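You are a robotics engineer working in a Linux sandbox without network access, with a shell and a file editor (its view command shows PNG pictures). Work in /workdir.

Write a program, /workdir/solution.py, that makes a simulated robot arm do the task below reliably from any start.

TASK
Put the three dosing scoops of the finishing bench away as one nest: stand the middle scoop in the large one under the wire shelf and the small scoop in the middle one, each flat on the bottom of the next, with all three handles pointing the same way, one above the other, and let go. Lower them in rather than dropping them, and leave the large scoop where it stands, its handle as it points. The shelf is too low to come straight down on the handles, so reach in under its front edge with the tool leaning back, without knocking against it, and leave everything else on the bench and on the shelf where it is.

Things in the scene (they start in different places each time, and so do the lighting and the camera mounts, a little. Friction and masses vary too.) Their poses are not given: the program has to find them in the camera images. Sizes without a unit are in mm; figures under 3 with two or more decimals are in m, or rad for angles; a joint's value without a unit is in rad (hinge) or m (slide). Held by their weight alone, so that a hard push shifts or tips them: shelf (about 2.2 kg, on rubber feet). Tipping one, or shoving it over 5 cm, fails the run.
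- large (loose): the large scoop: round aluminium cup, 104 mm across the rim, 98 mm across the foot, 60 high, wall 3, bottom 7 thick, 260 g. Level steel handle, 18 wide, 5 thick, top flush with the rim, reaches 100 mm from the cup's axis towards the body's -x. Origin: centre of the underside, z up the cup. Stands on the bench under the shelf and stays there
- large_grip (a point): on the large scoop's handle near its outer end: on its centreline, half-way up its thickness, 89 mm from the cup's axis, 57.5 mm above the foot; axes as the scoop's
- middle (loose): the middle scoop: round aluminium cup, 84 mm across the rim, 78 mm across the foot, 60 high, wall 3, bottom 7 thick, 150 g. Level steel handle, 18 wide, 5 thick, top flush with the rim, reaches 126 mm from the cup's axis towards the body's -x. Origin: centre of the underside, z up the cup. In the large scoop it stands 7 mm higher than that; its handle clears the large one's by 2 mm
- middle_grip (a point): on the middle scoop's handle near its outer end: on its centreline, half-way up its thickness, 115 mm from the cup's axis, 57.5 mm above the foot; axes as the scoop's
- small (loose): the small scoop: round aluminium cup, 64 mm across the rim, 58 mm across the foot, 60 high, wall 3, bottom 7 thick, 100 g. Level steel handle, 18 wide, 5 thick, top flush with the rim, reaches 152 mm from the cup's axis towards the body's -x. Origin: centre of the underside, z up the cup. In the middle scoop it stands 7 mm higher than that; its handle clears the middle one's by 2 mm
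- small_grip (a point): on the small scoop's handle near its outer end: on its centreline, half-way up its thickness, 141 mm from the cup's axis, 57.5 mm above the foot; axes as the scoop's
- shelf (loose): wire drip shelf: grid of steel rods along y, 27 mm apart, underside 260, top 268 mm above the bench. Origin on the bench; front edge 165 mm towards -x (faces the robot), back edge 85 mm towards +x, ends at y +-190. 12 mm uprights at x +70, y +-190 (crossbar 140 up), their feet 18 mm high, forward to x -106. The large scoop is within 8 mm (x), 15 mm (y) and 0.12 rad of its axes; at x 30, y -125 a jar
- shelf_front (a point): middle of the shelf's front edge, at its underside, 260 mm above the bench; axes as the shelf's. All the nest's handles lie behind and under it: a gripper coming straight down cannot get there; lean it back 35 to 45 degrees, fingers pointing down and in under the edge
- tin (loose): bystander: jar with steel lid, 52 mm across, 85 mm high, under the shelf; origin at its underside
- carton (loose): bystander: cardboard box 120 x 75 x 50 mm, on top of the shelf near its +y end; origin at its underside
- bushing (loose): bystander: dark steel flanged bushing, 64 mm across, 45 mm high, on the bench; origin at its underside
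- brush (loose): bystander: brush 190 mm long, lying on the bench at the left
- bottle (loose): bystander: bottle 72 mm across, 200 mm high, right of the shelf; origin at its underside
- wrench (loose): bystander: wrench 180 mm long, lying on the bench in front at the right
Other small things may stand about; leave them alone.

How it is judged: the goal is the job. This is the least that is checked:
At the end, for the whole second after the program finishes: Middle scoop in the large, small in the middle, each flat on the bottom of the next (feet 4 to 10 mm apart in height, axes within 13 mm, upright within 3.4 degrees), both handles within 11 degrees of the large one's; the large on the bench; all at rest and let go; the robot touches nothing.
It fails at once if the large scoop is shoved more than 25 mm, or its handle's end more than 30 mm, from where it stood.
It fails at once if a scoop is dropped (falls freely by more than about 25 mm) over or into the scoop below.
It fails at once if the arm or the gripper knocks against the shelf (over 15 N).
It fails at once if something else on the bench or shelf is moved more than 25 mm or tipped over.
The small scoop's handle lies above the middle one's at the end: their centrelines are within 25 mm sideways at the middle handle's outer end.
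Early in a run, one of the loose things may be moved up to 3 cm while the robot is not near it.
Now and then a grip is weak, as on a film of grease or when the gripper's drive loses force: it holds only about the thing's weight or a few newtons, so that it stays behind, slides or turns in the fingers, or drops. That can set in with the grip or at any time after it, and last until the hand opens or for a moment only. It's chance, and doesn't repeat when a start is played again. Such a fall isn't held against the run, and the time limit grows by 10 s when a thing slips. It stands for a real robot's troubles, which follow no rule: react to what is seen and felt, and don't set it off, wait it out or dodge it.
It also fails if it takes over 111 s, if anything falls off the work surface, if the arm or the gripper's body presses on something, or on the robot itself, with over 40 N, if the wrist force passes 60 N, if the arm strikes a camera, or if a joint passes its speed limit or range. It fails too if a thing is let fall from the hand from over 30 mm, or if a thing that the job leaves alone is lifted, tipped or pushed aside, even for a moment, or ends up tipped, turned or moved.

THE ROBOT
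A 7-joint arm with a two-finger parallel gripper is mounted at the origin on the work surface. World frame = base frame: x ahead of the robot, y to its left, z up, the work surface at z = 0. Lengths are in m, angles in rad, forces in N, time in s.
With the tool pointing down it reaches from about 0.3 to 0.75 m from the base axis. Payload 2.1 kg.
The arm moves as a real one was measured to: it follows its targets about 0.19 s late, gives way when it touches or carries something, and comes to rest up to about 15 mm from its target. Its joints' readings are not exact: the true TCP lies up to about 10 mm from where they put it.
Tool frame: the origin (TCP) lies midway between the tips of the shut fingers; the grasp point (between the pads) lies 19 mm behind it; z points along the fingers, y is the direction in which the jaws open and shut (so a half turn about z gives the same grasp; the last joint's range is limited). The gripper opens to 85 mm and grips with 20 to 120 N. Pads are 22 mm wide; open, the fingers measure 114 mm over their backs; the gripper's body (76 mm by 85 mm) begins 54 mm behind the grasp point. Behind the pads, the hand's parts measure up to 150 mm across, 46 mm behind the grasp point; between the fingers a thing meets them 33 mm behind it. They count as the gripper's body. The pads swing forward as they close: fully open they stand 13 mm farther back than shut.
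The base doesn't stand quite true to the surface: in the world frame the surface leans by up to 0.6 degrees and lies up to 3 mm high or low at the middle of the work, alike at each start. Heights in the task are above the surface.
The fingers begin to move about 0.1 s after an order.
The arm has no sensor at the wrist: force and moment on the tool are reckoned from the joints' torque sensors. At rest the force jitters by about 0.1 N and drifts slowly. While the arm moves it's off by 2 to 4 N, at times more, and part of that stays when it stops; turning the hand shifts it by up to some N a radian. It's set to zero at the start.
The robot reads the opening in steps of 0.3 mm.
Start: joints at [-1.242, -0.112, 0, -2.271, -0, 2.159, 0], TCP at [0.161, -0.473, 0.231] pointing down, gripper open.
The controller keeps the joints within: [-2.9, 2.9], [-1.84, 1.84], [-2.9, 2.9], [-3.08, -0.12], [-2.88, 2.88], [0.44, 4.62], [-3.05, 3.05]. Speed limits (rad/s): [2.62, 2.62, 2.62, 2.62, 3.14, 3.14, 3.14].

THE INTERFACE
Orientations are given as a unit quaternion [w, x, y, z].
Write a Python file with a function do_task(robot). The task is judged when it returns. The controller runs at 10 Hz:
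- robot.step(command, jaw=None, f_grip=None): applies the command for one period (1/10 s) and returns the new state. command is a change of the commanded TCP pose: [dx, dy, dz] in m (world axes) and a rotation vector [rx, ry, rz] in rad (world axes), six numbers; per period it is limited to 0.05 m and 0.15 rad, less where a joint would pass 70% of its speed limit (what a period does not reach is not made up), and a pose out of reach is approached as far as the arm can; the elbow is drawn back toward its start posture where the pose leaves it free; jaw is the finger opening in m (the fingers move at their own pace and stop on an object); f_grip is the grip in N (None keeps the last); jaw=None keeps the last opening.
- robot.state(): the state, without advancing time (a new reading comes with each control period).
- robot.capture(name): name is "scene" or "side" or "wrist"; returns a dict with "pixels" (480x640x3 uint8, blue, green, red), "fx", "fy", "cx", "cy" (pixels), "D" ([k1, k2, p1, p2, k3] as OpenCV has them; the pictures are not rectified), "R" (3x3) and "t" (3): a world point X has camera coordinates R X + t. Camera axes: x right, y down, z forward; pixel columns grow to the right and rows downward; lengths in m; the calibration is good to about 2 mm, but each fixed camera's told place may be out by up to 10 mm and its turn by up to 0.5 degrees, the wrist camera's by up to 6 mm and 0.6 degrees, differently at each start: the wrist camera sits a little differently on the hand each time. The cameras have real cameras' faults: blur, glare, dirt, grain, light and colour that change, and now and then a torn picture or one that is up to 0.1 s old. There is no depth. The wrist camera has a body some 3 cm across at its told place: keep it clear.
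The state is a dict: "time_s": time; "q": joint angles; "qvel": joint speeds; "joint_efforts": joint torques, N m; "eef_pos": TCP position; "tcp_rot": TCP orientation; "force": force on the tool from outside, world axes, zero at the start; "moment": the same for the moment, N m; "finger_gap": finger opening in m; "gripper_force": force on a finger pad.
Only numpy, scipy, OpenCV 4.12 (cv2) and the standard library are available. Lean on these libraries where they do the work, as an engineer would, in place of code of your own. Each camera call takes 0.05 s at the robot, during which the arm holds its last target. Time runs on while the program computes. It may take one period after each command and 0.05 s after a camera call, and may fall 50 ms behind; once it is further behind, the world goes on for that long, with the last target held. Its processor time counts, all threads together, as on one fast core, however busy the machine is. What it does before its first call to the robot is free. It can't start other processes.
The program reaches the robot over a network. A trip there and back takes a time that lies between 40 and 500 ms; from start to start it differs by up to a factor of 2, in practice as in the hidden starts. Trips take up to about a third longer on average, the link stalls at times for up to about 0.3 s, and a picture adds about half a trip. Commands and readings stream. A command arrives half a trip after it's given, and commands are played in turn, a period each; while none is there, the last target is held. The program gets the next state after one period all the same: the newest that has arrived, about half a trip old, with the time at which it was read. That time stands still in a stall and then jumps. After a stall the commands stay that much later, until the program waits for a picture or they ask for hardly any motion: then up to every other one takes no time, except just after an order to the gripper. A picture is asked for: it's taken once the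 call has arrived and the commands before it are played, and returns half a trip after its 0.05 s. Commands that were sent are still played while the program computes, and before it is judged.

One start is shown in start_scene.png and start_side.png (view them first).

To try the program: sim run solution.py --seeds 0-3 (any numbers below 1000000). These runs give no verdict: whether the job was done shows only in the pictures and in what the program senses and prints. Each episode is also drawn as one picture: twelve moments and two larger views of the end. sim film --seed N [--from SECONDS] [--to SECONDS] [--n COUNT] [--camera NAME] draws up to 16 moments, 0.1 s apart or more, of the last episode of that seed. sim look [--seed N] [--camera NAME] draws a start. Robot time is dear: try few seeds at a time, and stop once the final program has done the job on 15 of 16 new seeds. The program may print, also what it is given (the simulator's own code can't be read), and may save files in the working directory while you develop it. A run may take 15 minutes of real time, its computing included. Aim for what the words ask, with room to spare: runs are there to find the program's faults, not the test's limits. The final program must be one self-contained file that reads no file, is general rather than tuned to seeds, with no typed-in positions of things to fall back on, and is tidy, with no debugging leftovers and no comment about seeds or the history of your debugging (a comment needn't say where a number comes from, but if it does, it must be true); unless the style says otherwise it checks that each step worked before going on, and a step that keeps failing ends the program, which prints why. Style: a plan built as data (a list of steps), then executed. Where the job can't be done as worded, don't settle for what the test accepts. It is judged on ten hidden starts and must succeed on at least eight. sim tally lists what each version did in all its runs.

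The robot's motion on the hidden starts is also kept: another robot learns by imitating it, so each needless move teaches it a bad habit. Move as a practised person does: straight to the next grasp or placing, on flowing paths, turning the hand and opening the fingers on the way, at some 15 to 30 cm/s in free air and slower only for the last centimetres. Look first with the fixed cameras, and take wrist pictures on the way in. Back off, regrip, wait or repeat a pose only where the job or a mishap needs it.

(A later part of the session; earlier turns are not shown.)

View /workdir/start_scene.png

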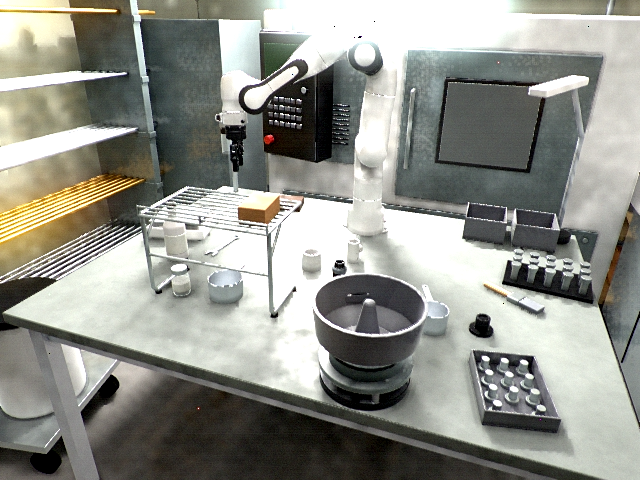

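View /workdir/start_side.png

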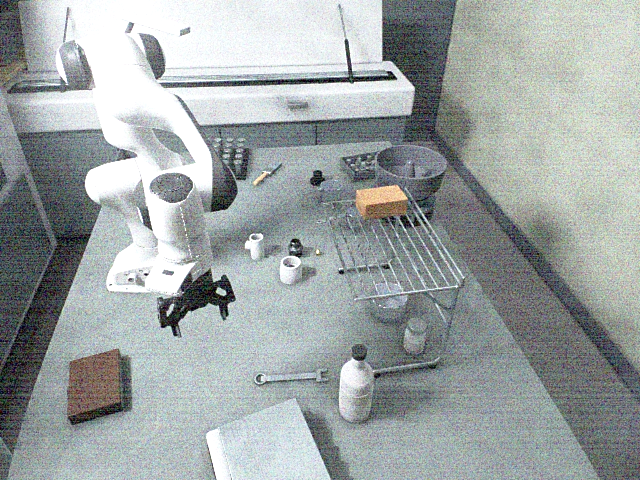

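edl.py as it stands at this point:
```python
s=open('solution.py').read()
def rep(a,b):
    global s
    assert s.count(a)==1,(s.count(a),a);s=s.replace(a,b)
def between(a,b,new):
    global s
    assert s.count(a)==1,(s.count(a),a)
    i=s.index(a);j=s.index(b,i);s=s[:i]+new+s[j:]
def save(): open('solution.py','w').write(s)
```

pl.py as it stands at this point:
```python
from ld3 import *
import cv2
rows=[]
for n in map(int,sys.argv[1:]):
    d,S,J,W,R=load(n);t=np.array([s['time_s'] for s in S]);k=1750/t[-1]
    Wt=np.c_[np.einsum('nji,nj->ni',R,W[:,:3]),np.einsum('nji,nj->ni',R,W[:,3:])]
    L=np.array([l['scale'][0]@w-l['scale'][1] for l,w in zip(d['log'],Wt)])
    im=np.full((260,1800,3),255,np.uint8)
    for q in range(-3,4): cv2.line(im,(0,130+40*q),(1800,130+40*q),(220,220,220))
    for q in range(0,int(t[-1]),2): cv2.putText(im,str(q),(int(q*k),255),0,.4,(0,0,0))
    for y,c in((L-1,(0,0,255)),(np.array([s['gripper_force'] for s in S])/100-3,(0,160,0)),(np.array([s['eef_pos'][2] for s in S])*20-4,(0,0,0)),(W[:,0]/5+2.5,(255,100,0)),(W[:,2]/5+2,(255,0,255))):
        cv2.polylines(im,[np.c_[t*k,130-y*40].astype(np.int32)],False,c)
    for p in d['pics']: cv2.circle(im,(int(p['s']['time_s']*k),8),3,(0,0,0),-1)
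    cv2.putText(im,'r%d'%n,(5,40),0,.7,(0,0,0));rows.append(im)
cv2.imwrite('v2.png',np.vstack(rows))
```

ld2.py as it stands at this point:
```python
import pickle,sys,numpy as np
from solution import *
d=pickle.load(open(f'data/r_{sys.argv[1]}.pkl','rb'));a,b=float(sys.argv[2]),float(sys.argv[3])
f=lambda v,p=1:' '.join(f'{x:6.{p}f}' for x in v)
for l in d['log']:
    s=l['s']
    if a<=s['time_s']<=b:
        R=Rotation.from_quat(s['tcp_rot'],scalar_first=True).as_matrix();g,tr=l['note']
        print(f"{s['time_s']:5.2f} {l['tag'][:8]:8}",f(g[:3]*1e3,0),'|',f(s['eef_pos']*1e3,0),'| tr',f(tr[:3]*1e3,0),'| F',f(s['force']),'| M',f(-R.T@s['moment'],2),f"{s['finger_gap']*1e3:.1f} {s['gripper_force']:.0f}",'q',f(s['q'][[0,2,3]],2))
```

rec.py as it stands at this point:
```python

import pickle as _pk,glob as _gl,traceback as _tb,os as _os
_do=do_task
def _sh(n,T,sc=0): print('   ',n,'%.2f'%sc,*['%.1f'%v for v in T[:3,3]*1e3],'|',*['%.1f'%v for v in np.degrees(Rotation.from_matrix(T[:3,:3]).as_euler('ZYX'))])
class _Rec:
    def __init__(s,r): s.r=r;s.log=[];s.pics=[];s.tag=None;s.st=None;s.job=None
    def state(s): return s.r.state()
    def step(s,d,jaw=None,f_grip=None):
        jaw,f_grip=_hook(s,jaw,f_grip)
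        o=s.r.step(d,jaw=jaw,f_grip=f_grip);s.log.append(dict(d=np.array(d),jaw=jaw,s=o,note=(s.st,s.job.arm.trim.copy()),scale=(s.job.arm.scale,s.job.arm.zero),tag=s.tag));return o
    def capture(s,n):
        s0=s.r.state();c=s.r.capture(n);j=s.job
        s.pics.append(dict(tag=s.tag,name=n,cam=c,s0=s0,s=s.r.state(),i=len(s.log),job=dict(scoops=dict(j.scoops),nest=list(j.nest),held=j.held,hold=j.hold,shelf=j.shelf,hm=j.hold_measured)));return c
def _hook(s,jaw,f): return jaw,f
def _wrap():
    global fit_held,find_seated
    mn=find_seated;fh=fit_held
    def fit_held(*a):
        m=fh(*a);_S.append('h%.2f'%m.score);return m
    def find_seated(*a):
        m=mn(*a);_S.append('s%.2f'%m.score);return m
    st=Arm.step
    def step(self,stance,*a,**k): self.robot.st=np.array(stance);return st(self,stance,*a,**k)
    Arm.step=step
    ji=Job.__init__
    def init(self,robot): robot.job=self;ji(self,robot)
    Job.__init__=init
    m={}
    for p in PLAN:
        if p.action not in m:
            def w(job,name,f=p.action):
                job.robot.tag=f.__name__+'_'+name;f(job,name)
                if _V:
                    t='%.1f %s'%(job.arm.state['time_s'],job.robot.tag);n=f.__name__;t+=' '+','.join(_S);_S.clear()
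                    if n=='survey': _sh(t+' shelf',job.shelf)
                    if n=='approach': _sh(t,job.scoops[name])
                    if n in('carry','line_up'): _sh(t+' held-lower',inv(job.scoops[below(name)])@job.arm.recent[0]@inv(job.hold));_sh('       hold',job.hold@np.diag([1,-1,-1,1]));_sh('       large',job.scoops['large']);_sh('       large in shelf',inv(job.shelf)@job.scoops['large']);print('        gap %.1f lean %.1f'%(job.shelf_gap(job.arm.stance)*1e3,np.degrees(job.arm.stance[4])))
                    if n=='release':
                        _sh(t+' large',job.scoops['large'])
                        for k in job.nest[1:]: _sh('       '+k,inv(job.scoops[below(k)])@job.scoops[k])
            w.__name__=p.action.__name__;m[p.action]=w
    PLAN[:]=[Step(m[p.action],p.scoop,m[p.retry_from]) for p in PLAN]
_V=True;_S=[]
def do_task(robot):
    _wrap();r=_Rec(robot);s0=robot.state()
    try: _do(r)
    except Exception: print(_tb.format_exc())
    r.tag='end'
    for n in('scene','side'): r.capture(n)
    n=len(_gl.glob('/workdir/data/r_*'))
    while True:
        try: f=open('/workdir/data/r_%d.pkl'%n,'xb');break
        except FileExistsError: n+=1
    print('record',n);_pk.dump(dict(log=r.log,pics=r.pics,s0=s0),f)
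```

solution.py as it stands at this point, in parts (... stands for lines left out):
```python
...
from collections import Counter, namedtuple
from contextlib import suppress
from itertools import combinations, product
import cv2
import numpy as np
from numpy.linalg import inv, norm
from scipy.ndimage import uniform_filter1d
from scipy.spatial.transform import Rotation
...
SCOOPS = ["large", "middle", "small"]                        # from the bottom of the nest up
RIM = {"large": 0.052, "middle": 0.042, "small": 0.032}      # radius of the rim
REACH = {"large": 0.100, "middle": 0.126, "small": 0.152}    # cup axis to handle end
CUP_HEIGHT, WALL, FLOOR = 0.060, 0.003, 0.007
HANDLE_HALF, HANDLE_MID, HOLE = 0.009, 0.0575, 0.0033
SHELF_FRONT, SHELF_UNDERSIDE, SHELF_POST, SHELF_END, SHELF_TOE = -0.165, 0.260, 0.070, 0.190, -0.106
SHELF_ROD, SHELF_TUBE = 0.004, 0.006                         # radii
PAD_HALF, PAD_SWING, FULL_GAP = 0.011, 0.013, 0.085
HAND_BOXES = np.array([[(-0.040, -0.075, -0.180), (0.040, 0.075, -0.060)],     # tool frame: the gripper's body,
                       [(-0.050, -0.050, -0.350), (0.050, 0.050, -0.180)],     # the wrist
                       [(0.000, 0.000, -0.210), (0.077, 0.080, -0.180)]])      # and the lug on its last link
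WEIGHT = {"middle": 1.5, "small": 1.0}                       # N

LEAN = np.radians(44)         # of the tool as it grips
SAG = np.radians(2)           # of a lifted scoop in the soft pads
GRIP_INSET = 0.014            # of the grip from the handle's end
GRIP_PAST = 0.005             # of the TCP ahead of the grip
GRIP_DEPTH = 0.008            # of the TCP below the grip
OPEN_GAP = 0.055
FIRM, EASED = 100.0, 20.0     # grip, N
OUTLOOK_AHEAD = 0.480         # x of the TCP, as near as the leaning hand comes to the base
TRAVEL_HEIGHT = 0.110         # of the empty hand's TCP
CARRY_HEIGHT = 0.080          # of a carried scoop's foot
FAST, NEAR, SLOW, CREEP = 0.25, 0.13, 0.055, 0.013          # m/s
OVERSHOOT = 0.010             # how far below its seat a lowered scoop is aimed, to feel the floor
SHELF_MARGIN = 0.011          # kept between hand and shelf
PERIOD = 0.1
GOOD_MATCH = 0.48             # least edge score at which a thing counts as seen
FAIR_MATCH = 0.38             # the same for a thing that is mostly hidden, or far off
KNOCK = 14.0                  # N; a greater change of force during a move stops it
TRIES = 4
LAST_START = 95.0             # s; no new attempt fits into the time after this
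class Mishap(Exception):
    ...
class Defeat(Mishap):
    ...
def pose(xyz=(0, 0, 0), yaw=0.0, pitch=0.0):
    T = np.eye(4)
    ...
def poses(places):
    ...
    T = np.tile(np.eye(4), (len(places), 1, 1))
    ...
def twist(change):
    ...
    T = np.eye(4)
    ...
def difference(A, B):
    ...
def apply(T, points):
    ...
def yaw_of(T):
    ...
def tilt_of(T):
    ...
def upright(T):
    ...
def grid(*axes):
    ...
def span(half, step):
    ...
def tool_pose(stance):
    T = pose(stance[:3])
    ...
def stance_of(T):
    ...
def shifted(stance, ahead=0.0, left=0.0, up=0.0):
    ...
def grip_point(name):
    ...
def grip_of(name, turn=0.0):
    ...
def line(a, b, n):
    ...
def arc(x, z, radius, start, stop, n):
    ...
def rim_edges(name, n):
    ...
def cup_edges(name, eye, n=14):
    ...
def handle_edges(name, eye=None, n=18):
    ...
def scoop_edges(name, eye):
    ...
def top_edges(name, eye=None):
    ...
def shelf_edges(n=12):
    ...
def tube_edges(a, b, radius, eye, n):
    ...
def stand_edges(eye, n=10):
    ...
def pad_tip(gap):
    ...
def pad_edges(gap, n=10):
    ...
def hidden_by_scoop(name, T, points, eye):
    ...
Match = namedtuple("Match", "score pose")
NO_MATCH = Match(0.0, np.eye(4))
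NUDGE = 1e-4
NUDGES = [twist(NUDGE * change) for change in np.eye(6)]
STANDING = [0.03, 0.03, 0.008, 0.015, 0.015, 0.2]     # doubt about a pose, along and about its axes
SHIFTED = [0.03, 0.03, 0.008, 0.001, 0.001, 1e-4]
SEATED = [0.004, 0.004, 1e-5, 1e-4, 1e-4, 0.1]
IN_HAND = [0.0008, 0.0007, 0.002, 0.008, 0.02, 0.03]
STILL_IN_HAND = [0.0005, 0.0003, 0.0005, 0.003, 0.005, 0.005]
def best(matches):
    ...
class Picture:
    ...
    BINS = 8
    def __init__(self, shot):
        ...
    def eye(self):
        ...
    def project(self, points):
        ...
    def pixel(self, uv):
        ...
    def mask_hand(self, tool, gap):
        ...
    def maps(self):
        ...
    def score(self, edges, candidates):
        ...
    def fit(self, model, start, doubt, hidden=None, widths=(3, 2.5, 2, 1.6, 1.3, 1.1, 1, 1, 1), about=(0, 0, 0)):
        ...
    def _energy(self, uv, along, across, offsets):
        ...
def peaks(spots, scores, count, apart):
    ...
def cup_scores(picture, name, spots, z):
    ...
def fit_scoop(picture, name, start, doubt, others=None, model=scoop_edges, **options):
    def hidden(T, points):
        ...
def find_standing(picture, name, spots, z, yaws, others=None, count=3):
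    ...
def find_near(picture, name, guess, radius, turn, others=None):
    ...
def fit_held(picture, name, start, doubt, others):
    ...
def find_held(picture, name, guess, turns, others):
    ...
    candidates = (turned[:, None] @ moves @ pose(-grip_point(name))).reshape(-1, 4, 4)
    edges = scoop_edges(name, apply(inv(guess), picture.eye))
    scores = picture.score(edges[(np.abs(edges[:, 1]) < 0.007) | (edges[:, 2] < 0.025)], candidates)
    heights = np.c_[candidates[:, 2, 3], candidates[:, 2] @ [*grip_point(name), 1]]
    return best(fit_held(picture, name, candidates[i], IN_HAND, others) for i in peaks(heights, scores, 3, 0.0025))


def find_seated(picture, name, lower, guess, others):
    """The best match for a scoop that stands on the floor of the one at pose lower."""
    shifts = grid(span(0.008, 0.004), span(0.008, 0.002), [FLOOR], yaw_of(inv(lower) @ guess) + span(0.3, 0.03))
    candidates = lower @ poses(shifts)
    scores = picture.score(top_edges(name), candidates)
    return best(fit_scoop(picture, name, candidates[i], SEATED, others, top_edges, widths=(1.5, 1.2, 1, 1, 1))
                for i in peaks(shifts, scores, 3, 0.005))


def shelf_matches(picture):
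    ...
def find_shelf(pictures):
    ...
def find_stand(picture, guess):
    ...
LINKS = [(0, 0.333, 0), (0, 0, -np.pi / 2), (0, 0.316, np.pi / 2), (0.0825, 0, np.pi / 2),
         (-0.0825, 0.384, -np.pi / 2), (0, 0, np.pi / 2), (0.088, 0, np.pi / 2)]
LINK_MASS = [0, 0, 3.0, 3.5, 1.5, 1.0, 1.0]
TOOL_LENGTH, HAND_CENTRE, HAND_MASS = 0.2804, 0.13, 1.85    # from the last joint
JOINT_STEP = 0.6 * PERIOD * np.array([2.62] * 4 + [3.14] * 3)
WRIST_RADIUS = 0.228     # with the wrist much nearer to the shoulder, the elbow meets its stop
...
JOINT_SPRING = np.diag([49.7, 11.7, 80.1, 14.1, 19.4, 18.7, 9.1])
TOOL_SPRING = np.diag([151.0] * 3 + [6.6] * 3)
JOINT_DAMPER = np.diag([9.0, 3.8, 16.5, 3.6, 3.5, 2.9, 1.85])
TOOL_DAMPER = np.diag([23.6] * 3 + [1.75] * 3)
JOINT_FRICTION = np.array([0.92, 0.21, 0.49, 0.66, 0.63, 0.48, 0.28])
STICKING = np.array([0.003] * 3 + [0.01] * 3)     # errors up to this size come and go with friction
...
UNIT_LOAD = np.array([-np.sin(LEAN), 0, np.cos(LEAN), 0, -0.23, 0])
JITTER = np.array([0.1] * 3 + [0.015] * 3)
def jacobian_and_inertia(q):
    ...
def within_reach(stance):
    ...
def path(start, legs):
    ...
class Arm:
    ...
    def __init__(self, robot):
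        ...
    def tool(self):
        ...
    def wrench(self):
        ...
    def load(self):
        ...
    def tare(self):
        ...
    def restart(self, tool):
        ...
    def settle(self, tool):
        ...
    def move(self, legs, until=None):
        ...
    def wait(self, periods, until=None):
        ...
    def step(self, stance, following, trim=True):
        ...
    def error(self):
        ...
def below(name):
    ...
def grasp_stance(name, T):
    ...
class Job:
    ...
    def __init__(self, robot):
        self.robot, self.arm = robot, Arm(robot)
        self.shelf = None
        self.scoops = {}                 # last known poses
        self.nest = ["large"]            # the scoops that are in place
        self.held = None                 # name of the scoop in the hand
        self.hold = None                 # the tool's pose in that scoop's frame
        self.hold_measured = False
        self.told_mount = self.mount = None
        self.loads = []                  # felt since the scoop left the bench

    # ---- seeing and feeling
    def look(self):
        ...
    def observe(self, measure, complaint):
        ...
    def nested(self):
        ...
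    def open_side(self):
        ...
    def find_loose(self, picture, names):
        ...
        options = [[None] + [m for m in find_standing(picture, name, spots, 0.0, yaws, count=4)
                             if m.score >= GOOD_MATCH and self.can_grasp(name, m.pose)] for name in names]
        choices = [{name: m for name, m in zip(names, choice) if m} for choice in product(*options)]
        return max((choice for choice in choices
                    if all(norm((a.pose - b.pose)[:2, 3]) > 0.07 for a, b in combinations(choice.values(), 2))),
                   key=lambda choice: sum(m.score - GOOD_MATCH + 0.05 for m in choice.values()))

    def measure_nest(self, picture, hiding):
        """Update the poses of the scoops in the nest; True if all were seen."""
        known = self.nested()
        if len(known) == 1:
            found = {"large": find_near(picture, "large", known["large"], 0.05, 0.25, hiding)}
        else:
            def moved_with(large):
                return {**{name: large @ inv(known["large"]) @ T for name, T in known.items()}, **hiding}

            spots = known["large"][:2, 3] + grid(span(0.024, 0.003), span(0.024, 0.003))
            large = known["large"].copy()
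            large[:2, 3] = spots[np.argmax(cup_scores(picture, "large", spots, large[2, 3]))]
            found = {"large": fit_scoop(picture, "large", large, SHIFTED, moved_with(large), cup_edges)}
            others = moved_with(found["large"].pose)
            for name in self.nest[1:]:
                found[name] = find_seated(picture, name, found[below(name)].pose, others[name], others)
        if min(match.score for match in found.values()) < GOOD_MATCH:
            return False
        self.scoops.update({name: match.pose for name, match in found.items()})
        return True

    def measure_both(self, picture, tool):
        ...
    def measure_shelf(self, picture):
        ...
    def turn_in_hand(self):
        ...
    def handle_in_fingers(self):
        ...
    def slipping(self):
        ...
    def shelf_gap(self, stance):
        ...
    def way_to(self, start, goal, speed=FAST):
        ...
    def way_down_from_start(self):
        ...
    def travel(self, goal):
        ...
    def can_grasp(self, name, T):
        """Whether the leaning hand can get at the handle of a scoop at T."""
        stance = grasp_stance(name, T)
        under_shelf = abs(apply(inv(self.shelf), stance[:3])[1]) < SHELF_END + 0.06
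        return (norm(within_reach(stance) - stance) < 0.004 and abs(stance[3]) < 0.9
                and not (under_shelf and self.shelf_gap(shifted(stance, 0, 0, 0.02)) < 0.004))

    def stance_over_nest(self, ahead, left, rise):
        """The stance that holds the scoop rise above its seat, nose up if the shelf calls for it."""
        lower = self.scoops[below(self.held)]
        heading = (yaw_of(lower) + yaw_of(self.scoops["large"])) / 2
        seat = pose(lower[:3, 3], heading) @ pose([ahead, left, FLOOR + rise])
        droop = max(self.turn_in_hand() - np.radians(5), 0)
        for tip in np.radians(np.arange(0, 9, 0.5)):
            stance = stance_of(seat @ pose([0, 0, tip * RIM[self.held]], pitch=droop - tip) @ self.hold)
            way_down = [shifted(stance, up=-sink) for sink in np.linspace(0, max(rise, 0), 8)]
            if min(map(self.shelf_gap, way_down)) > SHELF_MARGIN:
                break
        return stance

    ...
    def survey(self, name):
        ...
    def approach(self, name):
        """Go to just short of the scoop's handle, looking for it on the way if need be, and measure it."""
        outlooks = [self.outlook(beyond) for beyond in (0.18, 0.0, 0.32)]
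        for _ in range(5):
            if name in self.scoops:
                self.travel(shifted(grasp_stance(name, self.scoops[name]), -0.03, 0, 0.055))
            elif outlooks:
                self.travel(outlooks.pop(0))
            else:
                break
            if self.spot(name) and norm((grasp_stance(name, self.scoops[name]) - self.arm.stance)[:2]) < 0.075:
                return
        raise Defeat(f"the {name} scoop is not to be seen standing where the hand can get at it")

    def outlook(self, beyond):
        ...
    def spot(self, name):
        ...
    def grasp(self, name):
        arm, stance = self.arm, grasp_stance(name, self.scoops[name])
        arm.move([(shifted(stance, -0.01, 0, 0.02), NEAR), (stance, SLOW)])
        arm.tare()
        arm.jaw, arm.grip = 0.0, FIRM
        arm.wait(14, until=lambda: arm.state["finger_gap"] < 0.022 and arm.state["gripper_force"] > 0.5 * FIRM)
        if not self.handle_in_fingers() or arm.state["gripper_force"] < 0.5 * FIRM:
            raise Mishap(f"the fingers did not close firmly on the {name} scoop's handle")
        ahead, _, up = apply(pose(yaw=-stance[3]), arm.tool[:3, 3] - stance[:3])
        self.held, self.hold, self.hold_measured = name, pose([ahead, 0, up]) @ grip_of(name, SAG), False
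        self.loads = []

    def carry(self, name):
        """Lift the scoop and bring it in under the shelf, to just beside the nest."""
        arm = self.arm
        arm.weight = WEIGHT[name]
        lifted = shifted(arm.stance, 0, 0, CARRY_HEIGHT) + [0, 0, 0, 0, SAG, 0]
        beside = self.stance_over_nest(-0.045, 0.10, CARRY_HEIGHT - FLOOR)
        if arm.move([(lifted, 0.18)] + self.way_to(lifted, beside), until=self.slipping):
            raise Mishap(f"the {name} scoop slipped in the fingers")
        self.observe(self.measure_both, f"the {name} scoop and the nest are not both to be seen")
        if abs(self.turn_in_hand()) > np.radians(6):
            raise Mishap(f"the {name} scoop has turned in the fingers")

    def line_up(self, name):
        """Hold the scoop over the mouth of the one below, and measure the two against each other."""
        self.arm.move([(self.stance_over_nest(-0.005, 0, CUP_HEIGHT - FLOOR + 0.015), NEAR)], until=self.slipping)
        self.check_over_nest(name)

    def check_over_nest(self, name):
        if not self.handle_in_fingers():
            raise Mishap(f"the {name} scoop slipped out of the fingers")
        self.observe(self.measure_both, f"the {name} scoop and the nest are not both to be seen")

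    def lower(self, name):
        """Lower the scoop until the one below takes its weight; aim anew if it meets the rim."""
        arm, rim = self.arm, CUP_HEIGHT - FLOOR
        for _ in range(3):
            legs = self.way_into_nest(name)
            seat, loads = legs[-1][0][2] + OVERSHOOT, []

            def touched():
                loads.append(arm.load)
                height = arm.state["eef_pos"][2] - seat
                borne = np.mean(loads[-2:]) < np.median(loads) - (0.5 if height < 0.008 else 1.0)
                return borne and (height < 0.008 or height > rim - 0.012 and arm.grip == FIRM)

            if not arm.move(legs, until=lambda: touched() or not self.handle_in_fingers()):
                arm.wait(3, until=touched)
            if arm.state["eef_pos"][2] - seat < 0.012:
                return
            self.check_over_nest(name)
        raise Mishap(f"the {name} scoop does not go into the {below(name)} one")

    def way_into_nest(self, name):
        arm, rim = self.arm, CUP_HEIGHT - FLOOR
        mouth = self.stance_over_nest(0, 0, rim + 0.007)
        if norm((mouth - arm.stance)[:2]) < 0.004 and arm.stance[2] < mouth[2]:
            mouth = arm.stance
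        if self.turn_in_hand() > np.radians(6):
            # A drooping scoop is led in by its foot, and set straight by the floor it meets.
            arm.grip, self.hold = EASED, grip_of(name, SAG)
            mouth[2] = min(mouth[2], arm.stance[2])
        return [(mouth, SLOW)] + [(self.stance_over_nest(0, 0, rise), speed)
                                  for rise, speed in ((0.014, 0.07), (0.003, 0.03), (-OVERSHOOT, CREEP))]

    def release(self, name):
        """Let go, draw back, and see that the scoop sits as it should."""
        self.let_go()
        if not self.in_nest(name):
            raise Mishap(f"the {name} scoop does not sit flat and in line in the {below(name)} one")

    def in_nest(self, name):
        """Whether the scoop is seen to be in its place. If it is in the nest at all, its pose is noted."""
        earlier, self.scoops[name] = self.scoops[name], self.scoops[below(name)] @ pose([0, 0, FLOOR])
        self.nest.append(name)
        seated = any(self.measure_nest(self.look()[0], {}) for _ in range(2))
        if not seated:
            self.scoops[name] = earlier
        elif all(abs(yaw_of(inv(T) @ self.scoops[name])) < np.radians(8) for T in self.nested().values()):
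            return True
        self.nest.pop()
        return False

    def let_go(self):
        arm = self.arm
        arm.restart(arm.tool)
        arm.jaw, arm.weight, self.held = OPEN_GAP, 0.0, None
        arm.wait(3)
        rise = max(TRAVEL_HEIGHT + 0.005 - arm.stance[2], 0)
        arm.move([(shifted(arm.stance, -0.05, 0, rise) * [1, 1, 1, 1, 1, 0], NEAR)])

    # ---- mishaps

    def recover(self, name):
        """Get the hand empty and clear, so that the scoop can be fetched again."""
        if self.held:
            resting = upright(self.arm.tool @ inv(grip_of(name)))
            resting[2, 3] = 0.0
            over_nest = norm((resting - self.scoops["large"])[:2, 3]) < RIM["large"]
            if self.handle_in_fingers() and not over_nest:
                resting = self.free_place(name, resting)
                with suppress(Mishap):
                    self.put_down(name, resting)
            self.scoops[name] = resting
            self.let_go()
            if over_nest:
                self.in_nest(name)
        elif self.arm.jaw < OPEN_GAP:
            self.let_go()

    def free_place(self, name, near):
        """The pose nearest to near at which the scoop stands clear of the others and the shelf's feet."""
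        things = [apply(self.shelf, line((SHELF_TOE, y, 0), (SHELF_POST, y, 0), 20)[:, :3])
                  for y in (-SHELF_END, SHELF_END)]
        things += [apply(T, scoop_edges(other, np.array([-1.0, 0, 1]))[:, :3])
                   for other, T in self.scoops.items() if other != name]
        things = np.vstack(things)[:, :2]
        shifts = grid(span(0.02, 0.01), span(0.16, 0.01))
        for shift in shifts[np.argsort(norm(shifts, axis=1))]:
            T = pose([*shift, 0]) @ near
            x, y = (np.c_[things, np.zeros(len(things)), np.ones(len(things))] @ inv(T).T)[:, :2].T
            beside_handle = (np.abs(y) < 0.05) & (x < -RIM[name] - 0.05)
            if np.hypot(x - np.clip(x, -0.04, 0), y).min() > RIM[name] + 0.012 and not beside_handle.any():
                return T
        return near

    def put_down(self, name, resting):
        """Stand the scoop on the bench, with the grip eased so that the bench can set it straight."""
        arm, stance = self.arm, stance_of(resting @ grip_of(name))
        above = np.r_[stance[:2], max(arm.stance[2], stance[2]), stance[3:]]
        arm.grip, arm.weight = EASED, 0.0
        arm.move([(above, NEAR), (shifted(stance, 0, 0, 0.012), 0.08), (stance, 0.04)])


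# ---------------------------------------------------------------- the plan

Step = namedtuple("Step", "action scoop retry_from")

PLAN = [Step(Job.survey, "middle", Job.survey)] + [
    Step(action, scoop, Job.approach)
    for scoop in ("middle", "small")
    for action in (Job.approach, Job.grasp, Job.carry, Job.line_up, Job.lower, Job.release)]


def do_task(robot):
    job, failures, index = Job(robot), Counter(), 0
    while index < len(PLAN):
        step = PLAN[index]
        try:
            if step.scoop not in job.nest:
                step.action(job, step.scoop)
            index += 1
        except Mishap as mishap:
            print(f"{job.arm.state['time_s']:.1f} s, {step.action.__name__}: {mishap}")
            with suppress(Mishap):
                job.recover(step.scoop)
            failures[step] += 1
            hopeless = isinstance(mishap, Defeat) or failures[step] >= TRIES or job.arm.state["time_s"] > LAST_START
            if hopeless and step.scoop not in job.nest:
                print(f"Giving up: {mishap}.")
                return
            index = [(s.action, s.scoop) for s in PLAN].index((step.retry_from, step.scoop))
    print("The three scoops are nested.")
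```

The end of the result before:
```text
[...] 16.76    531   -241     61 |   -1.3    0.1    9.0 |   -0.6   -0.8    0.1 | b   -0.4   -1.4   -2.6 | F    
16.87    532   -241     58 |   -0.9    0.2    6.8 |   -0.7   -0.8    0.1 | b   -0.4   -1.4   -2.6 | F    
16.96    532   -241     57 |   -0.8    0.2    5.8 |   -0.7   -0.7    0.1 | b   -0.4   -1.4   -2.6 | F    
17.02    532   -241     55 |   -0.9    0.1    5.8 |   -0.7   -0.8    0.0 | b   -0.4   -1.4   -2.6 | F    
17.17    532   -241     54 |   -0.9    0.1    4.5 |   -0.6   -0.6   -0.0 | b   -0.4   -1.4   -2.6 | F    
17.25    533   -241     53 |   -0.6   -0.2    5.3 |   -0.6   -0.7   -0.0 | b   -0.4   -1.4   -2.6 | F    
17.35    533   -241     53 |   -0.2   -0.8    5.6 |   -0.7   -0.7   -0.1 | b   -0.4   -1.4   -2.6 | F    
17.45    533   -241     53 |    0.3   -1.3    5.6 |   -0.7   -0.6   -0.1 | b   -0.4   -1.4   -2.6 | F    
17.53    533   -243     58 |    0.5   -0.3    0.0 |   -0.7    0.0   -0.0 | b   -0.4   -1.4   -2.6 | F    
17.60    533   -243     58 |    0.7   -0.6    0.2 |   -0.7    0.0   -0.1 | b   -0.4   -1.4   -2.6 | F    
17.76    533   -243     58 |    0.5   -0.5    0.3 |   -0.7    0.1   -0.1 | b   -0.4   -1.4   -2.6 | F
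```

```bash
cd /workdir && python3 - <<'E'
from edl import *
rep("def find_seated(picture, name, lower, guess, others):","def find_seated(picture, name, lower, guess, turn, others):")
rep("yaw_of(inv(lower) @ guess) + span(0.3, 0.03))","yaw_of(inv(lower) @ guess) + span(turn, 0.03))")
rep('''    def measure_nest(self, picture, hiding):
        """Update the poses of the scoops in the nest; True if all were seen."""''','''    def measure_nest(self, picture, hiding, turn=0.06):
        """Update the poses of the nested scoops, the top one turned by up to turn; True if all were seen."""''')
rep("                found[name] = find_seated(picture, name, found[below(name)].pose, others[name], others)\n","""                found[name] = find_seated(picture, name, found[below(name)].pose, others[name],
                                          turn if name == self.nest[-1] else 0.09, others)
""")
rep("        self.held = None                 # name","        self.askew = False               # whether the next one stands in the nest, but out of line\n        self.held = None                 # name")
rep("def stance_over_nest(self, ahead, left, rise):","def stance_over_nest(self, ahead, left, rise, margin=SHELF_MARGIN):")
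rep("way_down)) > SHELF_MARGIN:","way_down)) > margin:")
rep("SAG = np.radians(2) ","SAG = np.radians(1) ")
rep('''        outlooks = [self.outlook(beyond)''','''        if self.askew:
            if not self.can_grasp(name, self.scoops[name]):
                raise Defeat(f"the {name} scoop's handle is turned out of the hand's reach")
            return
        outlooks = [self.outlook(beyond)''')
rep("shifted(stance, -0.01, 0, 0.02), NEAR","shifted(stance, -0.016, 0, 0.018), NEAR")
rep("self.shelf_gap(shifted(stance, 0, 0, 0.02)) < 0.004))","self.shelf_gap(stance) < 0.004))")
rep('''        arm = self.arm
        arm.weight = WEIGHT[name]
        lifted''','''        arm = self.arm
        lifted''')
rep("        self.loads = []\n\n    def carry","        arm.weight, self.loads = WEIGHT[name], []\n\n    def carry")
between("    def line_up(self","    def lower(self",'''    def line_up(self, name):
        """Hold the scoop over the mouth of the one below, and measure the two against each other."""
        hover = self.stance_over_nest(-0.006, 0, CUP_HEIGHT - FLOOR + 0.013, SHELF_MARGIN + 0.007)
        if self.arm.move([(hover, NEAR)], until=self.slipping) and not self.over_nest():
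            raise Mishap(f"the {name} scoop slipped in the fingers")
        self.check_over_nest(name)

    def check_over_nest(self, name):
        """Measure anew. Where the pictures are too poor, the earlier ones and the touch have to do."""
        with suppress(Mishap):
            self.observe(self.measure_both, f"the {name} scoop and the nest are not both to be seen")
        if not self.handle_in_fingers():
            raise Mishap(f"the {name} scoop slipped out of the fingers")

''')
rep("""        return [(mouth, SLOW)] + [(self.stance_over_nest(0, 0, rise), speed)
                                  for rise, speed in ((0.014, 0.07), (0.003, 0.03), (-OVERSHOOT, CREEP))]""",
"""        legs = [(mouth, SLOW)] + [(self.stance_over_nest(0, 0, rise), speed)
                                  for rise, speed in ((0.014, 0.07), (0.003, 0.03), (-OVERSHOOT, CREEP))]
        return legs[2:] if self.askew else legs""")
between("    def in_nest(self","    def let_go",'''    def in_nest(self, name):
        """Whether the scoop is seen to be in its place. If it is in the nest at all, its pose is noted."""
        earlier, self.scoops[name] = self.scoops[name], self.scoops[below(name)] @ pose([0, 0, FLOOR])
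        self.nest.append(name)
        seated = any(self.measure_nest(self.look()[0], {}, turn) for turn in (0.21, 0.75, 0.75))
        self.askew = seated and np.ptp([yaw_of(T) for T in self.nested().values()]) > np.radians(8)
        if not seated:
            self.scoops[name] = earlier
        if self.askew or not seated:
            self.nest.pop()
        return name in self.nest

''')
rep("shifted(arm.stance, -0.05, 0, rise)","shifted(arm.stance, -0.055, 0, rise)")
between("    def recover(self","    def free_place",'''    def over_nest(self):
        return norm((self.arm.tool @ inv(grip_of(self.held)) - self.scoops["large"])[:2, 3]) < 0.03

    def recover(self, name):
        """Get the hand empty and clear, so that the scoop can be fetched again."""
        if self.held:
            resting = upright(self.arm.tool @ inv(grip_of(name)))
            resting[2, 3] = 0.0
            at_nest = norm((resting - self.scoops["large"])[:2, 3]) < RIM["large"] + 0.02
            if self.handle_in_fingers():
                seat = upright(self.scoops[below(name)] @ pose([0, 0, FLOOR]))
                resting = seat if self.over_nest() else self.free_place(name, resting)
                with suppress(Mishap):
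                    self.put_down(name, resting)
            self.scoops[name] = resting
            self.let_go()
            if at_nest:
                self.in_nest(name)
        elif self.arm.jaw < OPEN_GAP:
            self.let_go()

''')
rep('"""Stand the scoop on the bench, with the grip eased so that the bench can set it straight."""','"""Stand the scoop down, with the grip eased so that what it meets can set it straight."""')
between("Step = namedtuple","def do_task",'''# A failed step is taken up again at retry_from. A scoop that is askew in the nest only needs turning.
Step = namedtuple("Step", "action scoop retry_from if_askew")

PLAN = [Step(Job.survey, "middle", Job.survey, True)] + [
    Step(action, scoop, Job.approach, if_askew)
    for scoop in ("middle", "small")
    for action, if_askew in [(Job.approach, True), (Job.grasp, True), (Job.carry, False),
                             (Job.line_up, False), (Job.lower, True), (Job.release, True)]]


''')
rep("            if step.scoop not in job.nest:\n","            if step.scoop not in job.nest and (step.if_askew or not job.askew):\n")
save()
s=open('rec.py').read().replace("m[p.retry_from]) for","m[p.retry_from],p.if_askew) for")
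s=s.replace("def _hook(s,jaw,f): return jaw,f\n",'''_INJ=[];_W={}
def _hook(s,jaw,f):
    j=s.job
    if _INJ and j.held and not _W:
        tag,cond,n=_INJ[0];p=j.arm.stance[:3]*1e3;d=norm((tool_pose(j.arm.stance)@inv(j.hold)-j.scoops['large'])[:2,3])*1e3
        if s.tag.startswith(tag) and eval(cond,dict(x=p[0],y=p[1],z=p[2],d=d)): _INJ.pop(0);_W['n']=n;print('  INJECT',s.tag,cond,n,'%.1f'%j.arm.state['time_s'])
    if _W:
        _W['n']-=1
        if jaw>.03 or _W['n']<0: _W.clear()
        else: return .0177,f
    return jaw,f
''')
open('rec.py','w').write(s)
E
cat > run.sh <<'E'
#!/bin/bash
# run.sh seeds [injections]
cat solution.py rec.py > dev.py; [ -n "$2" ] && echo "_INJ[:]=$2" >> dev.py
python3 -c "import dev" && sim run dev.py --seeds $1 | grep -v "^  printed\|drawn, pic"
E
chmod +x run.sh; sed -i "s/_S.append('h%.2f'%m.score)/_S.append('h%.0f'%(m.score*100))/; s/_S.append('s%.2f'%m.score)/_S.append('s%.0f'%(m.score*100))/" rec.py
./run.sh 7 "[('carry_middle','y<90',999),('lower_middle','z<118',999),('carry_small','y<120',2),('line_up_small','d<12',999)]"
```

```text
seed 7: ran (53.24 s, 1.97 s of it while the program computed)
  peaks (forces smoothed over 0.04 s; joint_speed as a share of its limit): {'wrist_N': 5.61, 'joint_speed': 0.46}
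        0.9 survey_middle  shelf 0.00 629.1 -246.8 0.0 | -2.6 0.0 0.0
        7.2 approach_middle  0.00 659.2 181.4 3.2 | 24.4 -0.8 0.5
      INJECT carry_middle y<90 999 10.0
    10.7 s, carry: the middle scoop slipped in the fingers
        15.2 approach_middle  0.00 594.5 18.3 -0.2 | 7.9 -0.5 0.7
        19.2 carry_middle h74,h74,h69,h74,h69,h74 held-lower 0.00 -54.0 80.9 91.0 | -7.4 -1.2 -0.4
               hold 0.00 -102.9 0.4 51.7 | 0.7 -43.2 -0.7
               large 0.00 646.7 -230.0 -2.5 | 4.1 -1.2 0.1
               large in shelf 0.00 3.1 7.1 1.3 | 6.8 -0.0 -0.3
            gap 40.7 lean 45.5
        21.0 line_up_middle h65,h55,h66,h46 held-lower 0.00 0.8 0.9 84.6 | 1.5 -7.6 -0.8
               hold 0.00 -101.3 0.3 51.2 | 0.7 -42.9 -0.8
               large 0.00 639.9 -229.0 -3.0 | 3.0 -0.8 0.1
               large in shelf 0.00 2.0 7.3 1.7 | 6.4 -0.1 0.4
            gap 18.3 lean 51.3
      INJECT lower_middle z<118 999 21.0
        25.0 release_middle s69 large 0.00 633.6 -227.9 -1.3 | 3.0 -0.8 0.2
               middle 0.00 3.8 -0.3 7.0 | 0.4 -0.0 -0.0
        28.1 approach_small  0.00 624.6 335.6 8.4 | 5.7 -1.9 1.3
    30.7 s, carry: the small scoop slipped in the fingers
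        32.9 approach_small  0.00 624.7 332.4 6.3 | 5.6 -0.5 0.7
      INJECT carry_small y<120 2 36.3
    37.0 s, carry: the small scoop slipped in the fingers
        41.2 approach_small  0.00 620.7 7.7 0.1 | 4.0 -0.0 0.6
        45.2 carry_small h68,h70,h52,h46,h41,h68,s64 held-lower 0.00 -49.7 91.9 87.5 | -1.1 -1.6 -0.6
               hold 0.00 -129.9 0.2 50.6 | 0.5 -42.9 0.1
               large 0.00 637.3 -226.7 -2.0 | 3.0 -0.7 0.2
               large in shelf 0.00 -4.1 7.5 1.4 | 6.1 -0.1 -0.7
            gap 55.4 lean 45.2
      INJECT line_up_small d<12 999 46.4
        47.0 line_up_small h48,h59,h60,h60,s62 held-lower 0.00 -11.2 5.9 60.3 | 0.7 8.5 -0.2
               hold 0.00 -127.6 0.7 51.2 | -0.8 -51.9 0.1
               large 0.00 632.1 -227.8 -4.1 | 3.0 -0.7 0.2
               large in shelf 0.00 -4.5 16.6 2.3 | 3.4 -0.1 -0.2
            gap 13.7 lean 44.1
        51.1 release_small s58,s69 large 0.00 633.7 -226.7 -1.8 | 3.0 -0.6 0.2
               middle 0.00 0.2 0.3 7.0 | 0.7 0.0 -0.0
               small 0.00 -3.7 -0.3 7.0 | -0.4 -0.0 -0.0
    The three scoops are nested.
    record 8
1 run
```

```bash
cd /workdir && python3 pl.py 8; sim tally | tail -3; sim film --seed 7 --from 9.9 --to 14.4 --n 12 --camera side; python3 ld2.py 8 29.6 31 | cut -c1-175
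```

View /workdir/v2.png

```text
version 7, dev.py: 3 runs, on seeds 6-8; peak wrist force 3 N, highest fall 0 mm, largest shift of a thing to be left alone 2 mm
version 8, dev.py: 1 runs, on seeds 7; peak wrist force 6 N, highest fall 0 mm, largest shift of a thing to be left alone 7 mm
The program as it stands hasn't run.
picture: /workdir/pics/part_1_7.png
29.68 grasp_sm    492    322     58 |    493    322     61 | tr     -1      2      2 | F   -4.8    0.8   -0.5 | M  -0.31   1.22   0.19 54.9 0 q   0.89   0.04  -2.38
29.78 grasp_sm    492    322     58 |    492    321     61 | tr     -1      2      2 | F   -4.4    0.8   -0.1 | M  -0.31   1.16   0.17 53.5 0 q   0.92   0.02  -2.38
29.88 grasp_sm    492    322     58 |    491    321     60 | tr     -1      2      2 | F   -4.3    0.7   -0.5 | M  -0.28   1.22   0.17 40.6 0 q   0.94  -0.01  -2.39
29.98 grasp_sm    492    322     58 |    491    321     60 | tr     -1      2      2 | F   -3.5    1.1   -0.2 | M  -0.30   1.14   0.15 24.3 0 q   0.97  -0.03  -2.39
30.08 grasp_sm    492    322     58 |    491    321     60 | tr     -1      2      2 | F   -3.7    1.0    0.1 | M  -0.26   1.12   0.16 14.4 98 q   0.99  -0.06  -2.39
30.18 carry_sm    492    322     62 |    491    321     60 | tr     -1      2      2 | F   -4.4    1.2    0.1 | M  -0.33   1.16   0.19 14.4 98 q   1.01  -0.08  -2.40
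30.28 carry_sm    492    322     69 |    491    321     60 | tr     -1      2      2 | F   -4.3    1.3   -0.2 | M  -0.35   1.22   0.19 16.0 51 q   1.03  -0.10  -2.40
30.38 carry_sm    492    322     80 |    491    321     60 | tr     -1      2      2 | F   -4.1    1.0   -1.7 | M  -0.31   1.36   0.17 17.9 3 q   1.05  -0.12  -2.40
30.47 carry_sm    492    322     86 |    493    319     65 | tr     -1      2      2 | F   -4.4    2.1   -2.4 | M  -0.53   1.37   0.26 17.9 3 q   1.09  -0.16  -2.40
30.58 carry_sm    492    322     89 |    496    318     83 | tr     -1      2      2 | F   -3.9   -0.3   -2.2 | M  -0.16   1.36   0.14 16.0 0 q   1.16  -0.22  -2.40
30.66 carry_sm    492    322     89 |    496    319     98 | tr     -1      2      2 | F   -3.8    0.4   -0.2 | M  -0.19   1.20   0.19 3.9 0 q   1.20  -0.26  -2.40
30.77 carry_sm    496    319     98 |    495    325    111 | tr     -1      2      2 | F   -4.1    0.8    1.2 | M  -0.29   1.14   0.17 0.0 0 q   1.23  -0.29  -2.41
30.88 carry_sm    496    319     98 |    493    325    107 | tr     -1      2      2 | F   -2.3    0.6   -0.6 | M  -0.17   1.16   0.11 0.0 0 q   1.23  -0.29  -2.41
30.98 carry_sm    496    319     98 |    491    324    100 | tr     -1      2      2 | F   -3.9    1.2    0.5 | M  -0.36   1.08   0.12 1.4 0 q   1.23  -0.29  -2.42
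```

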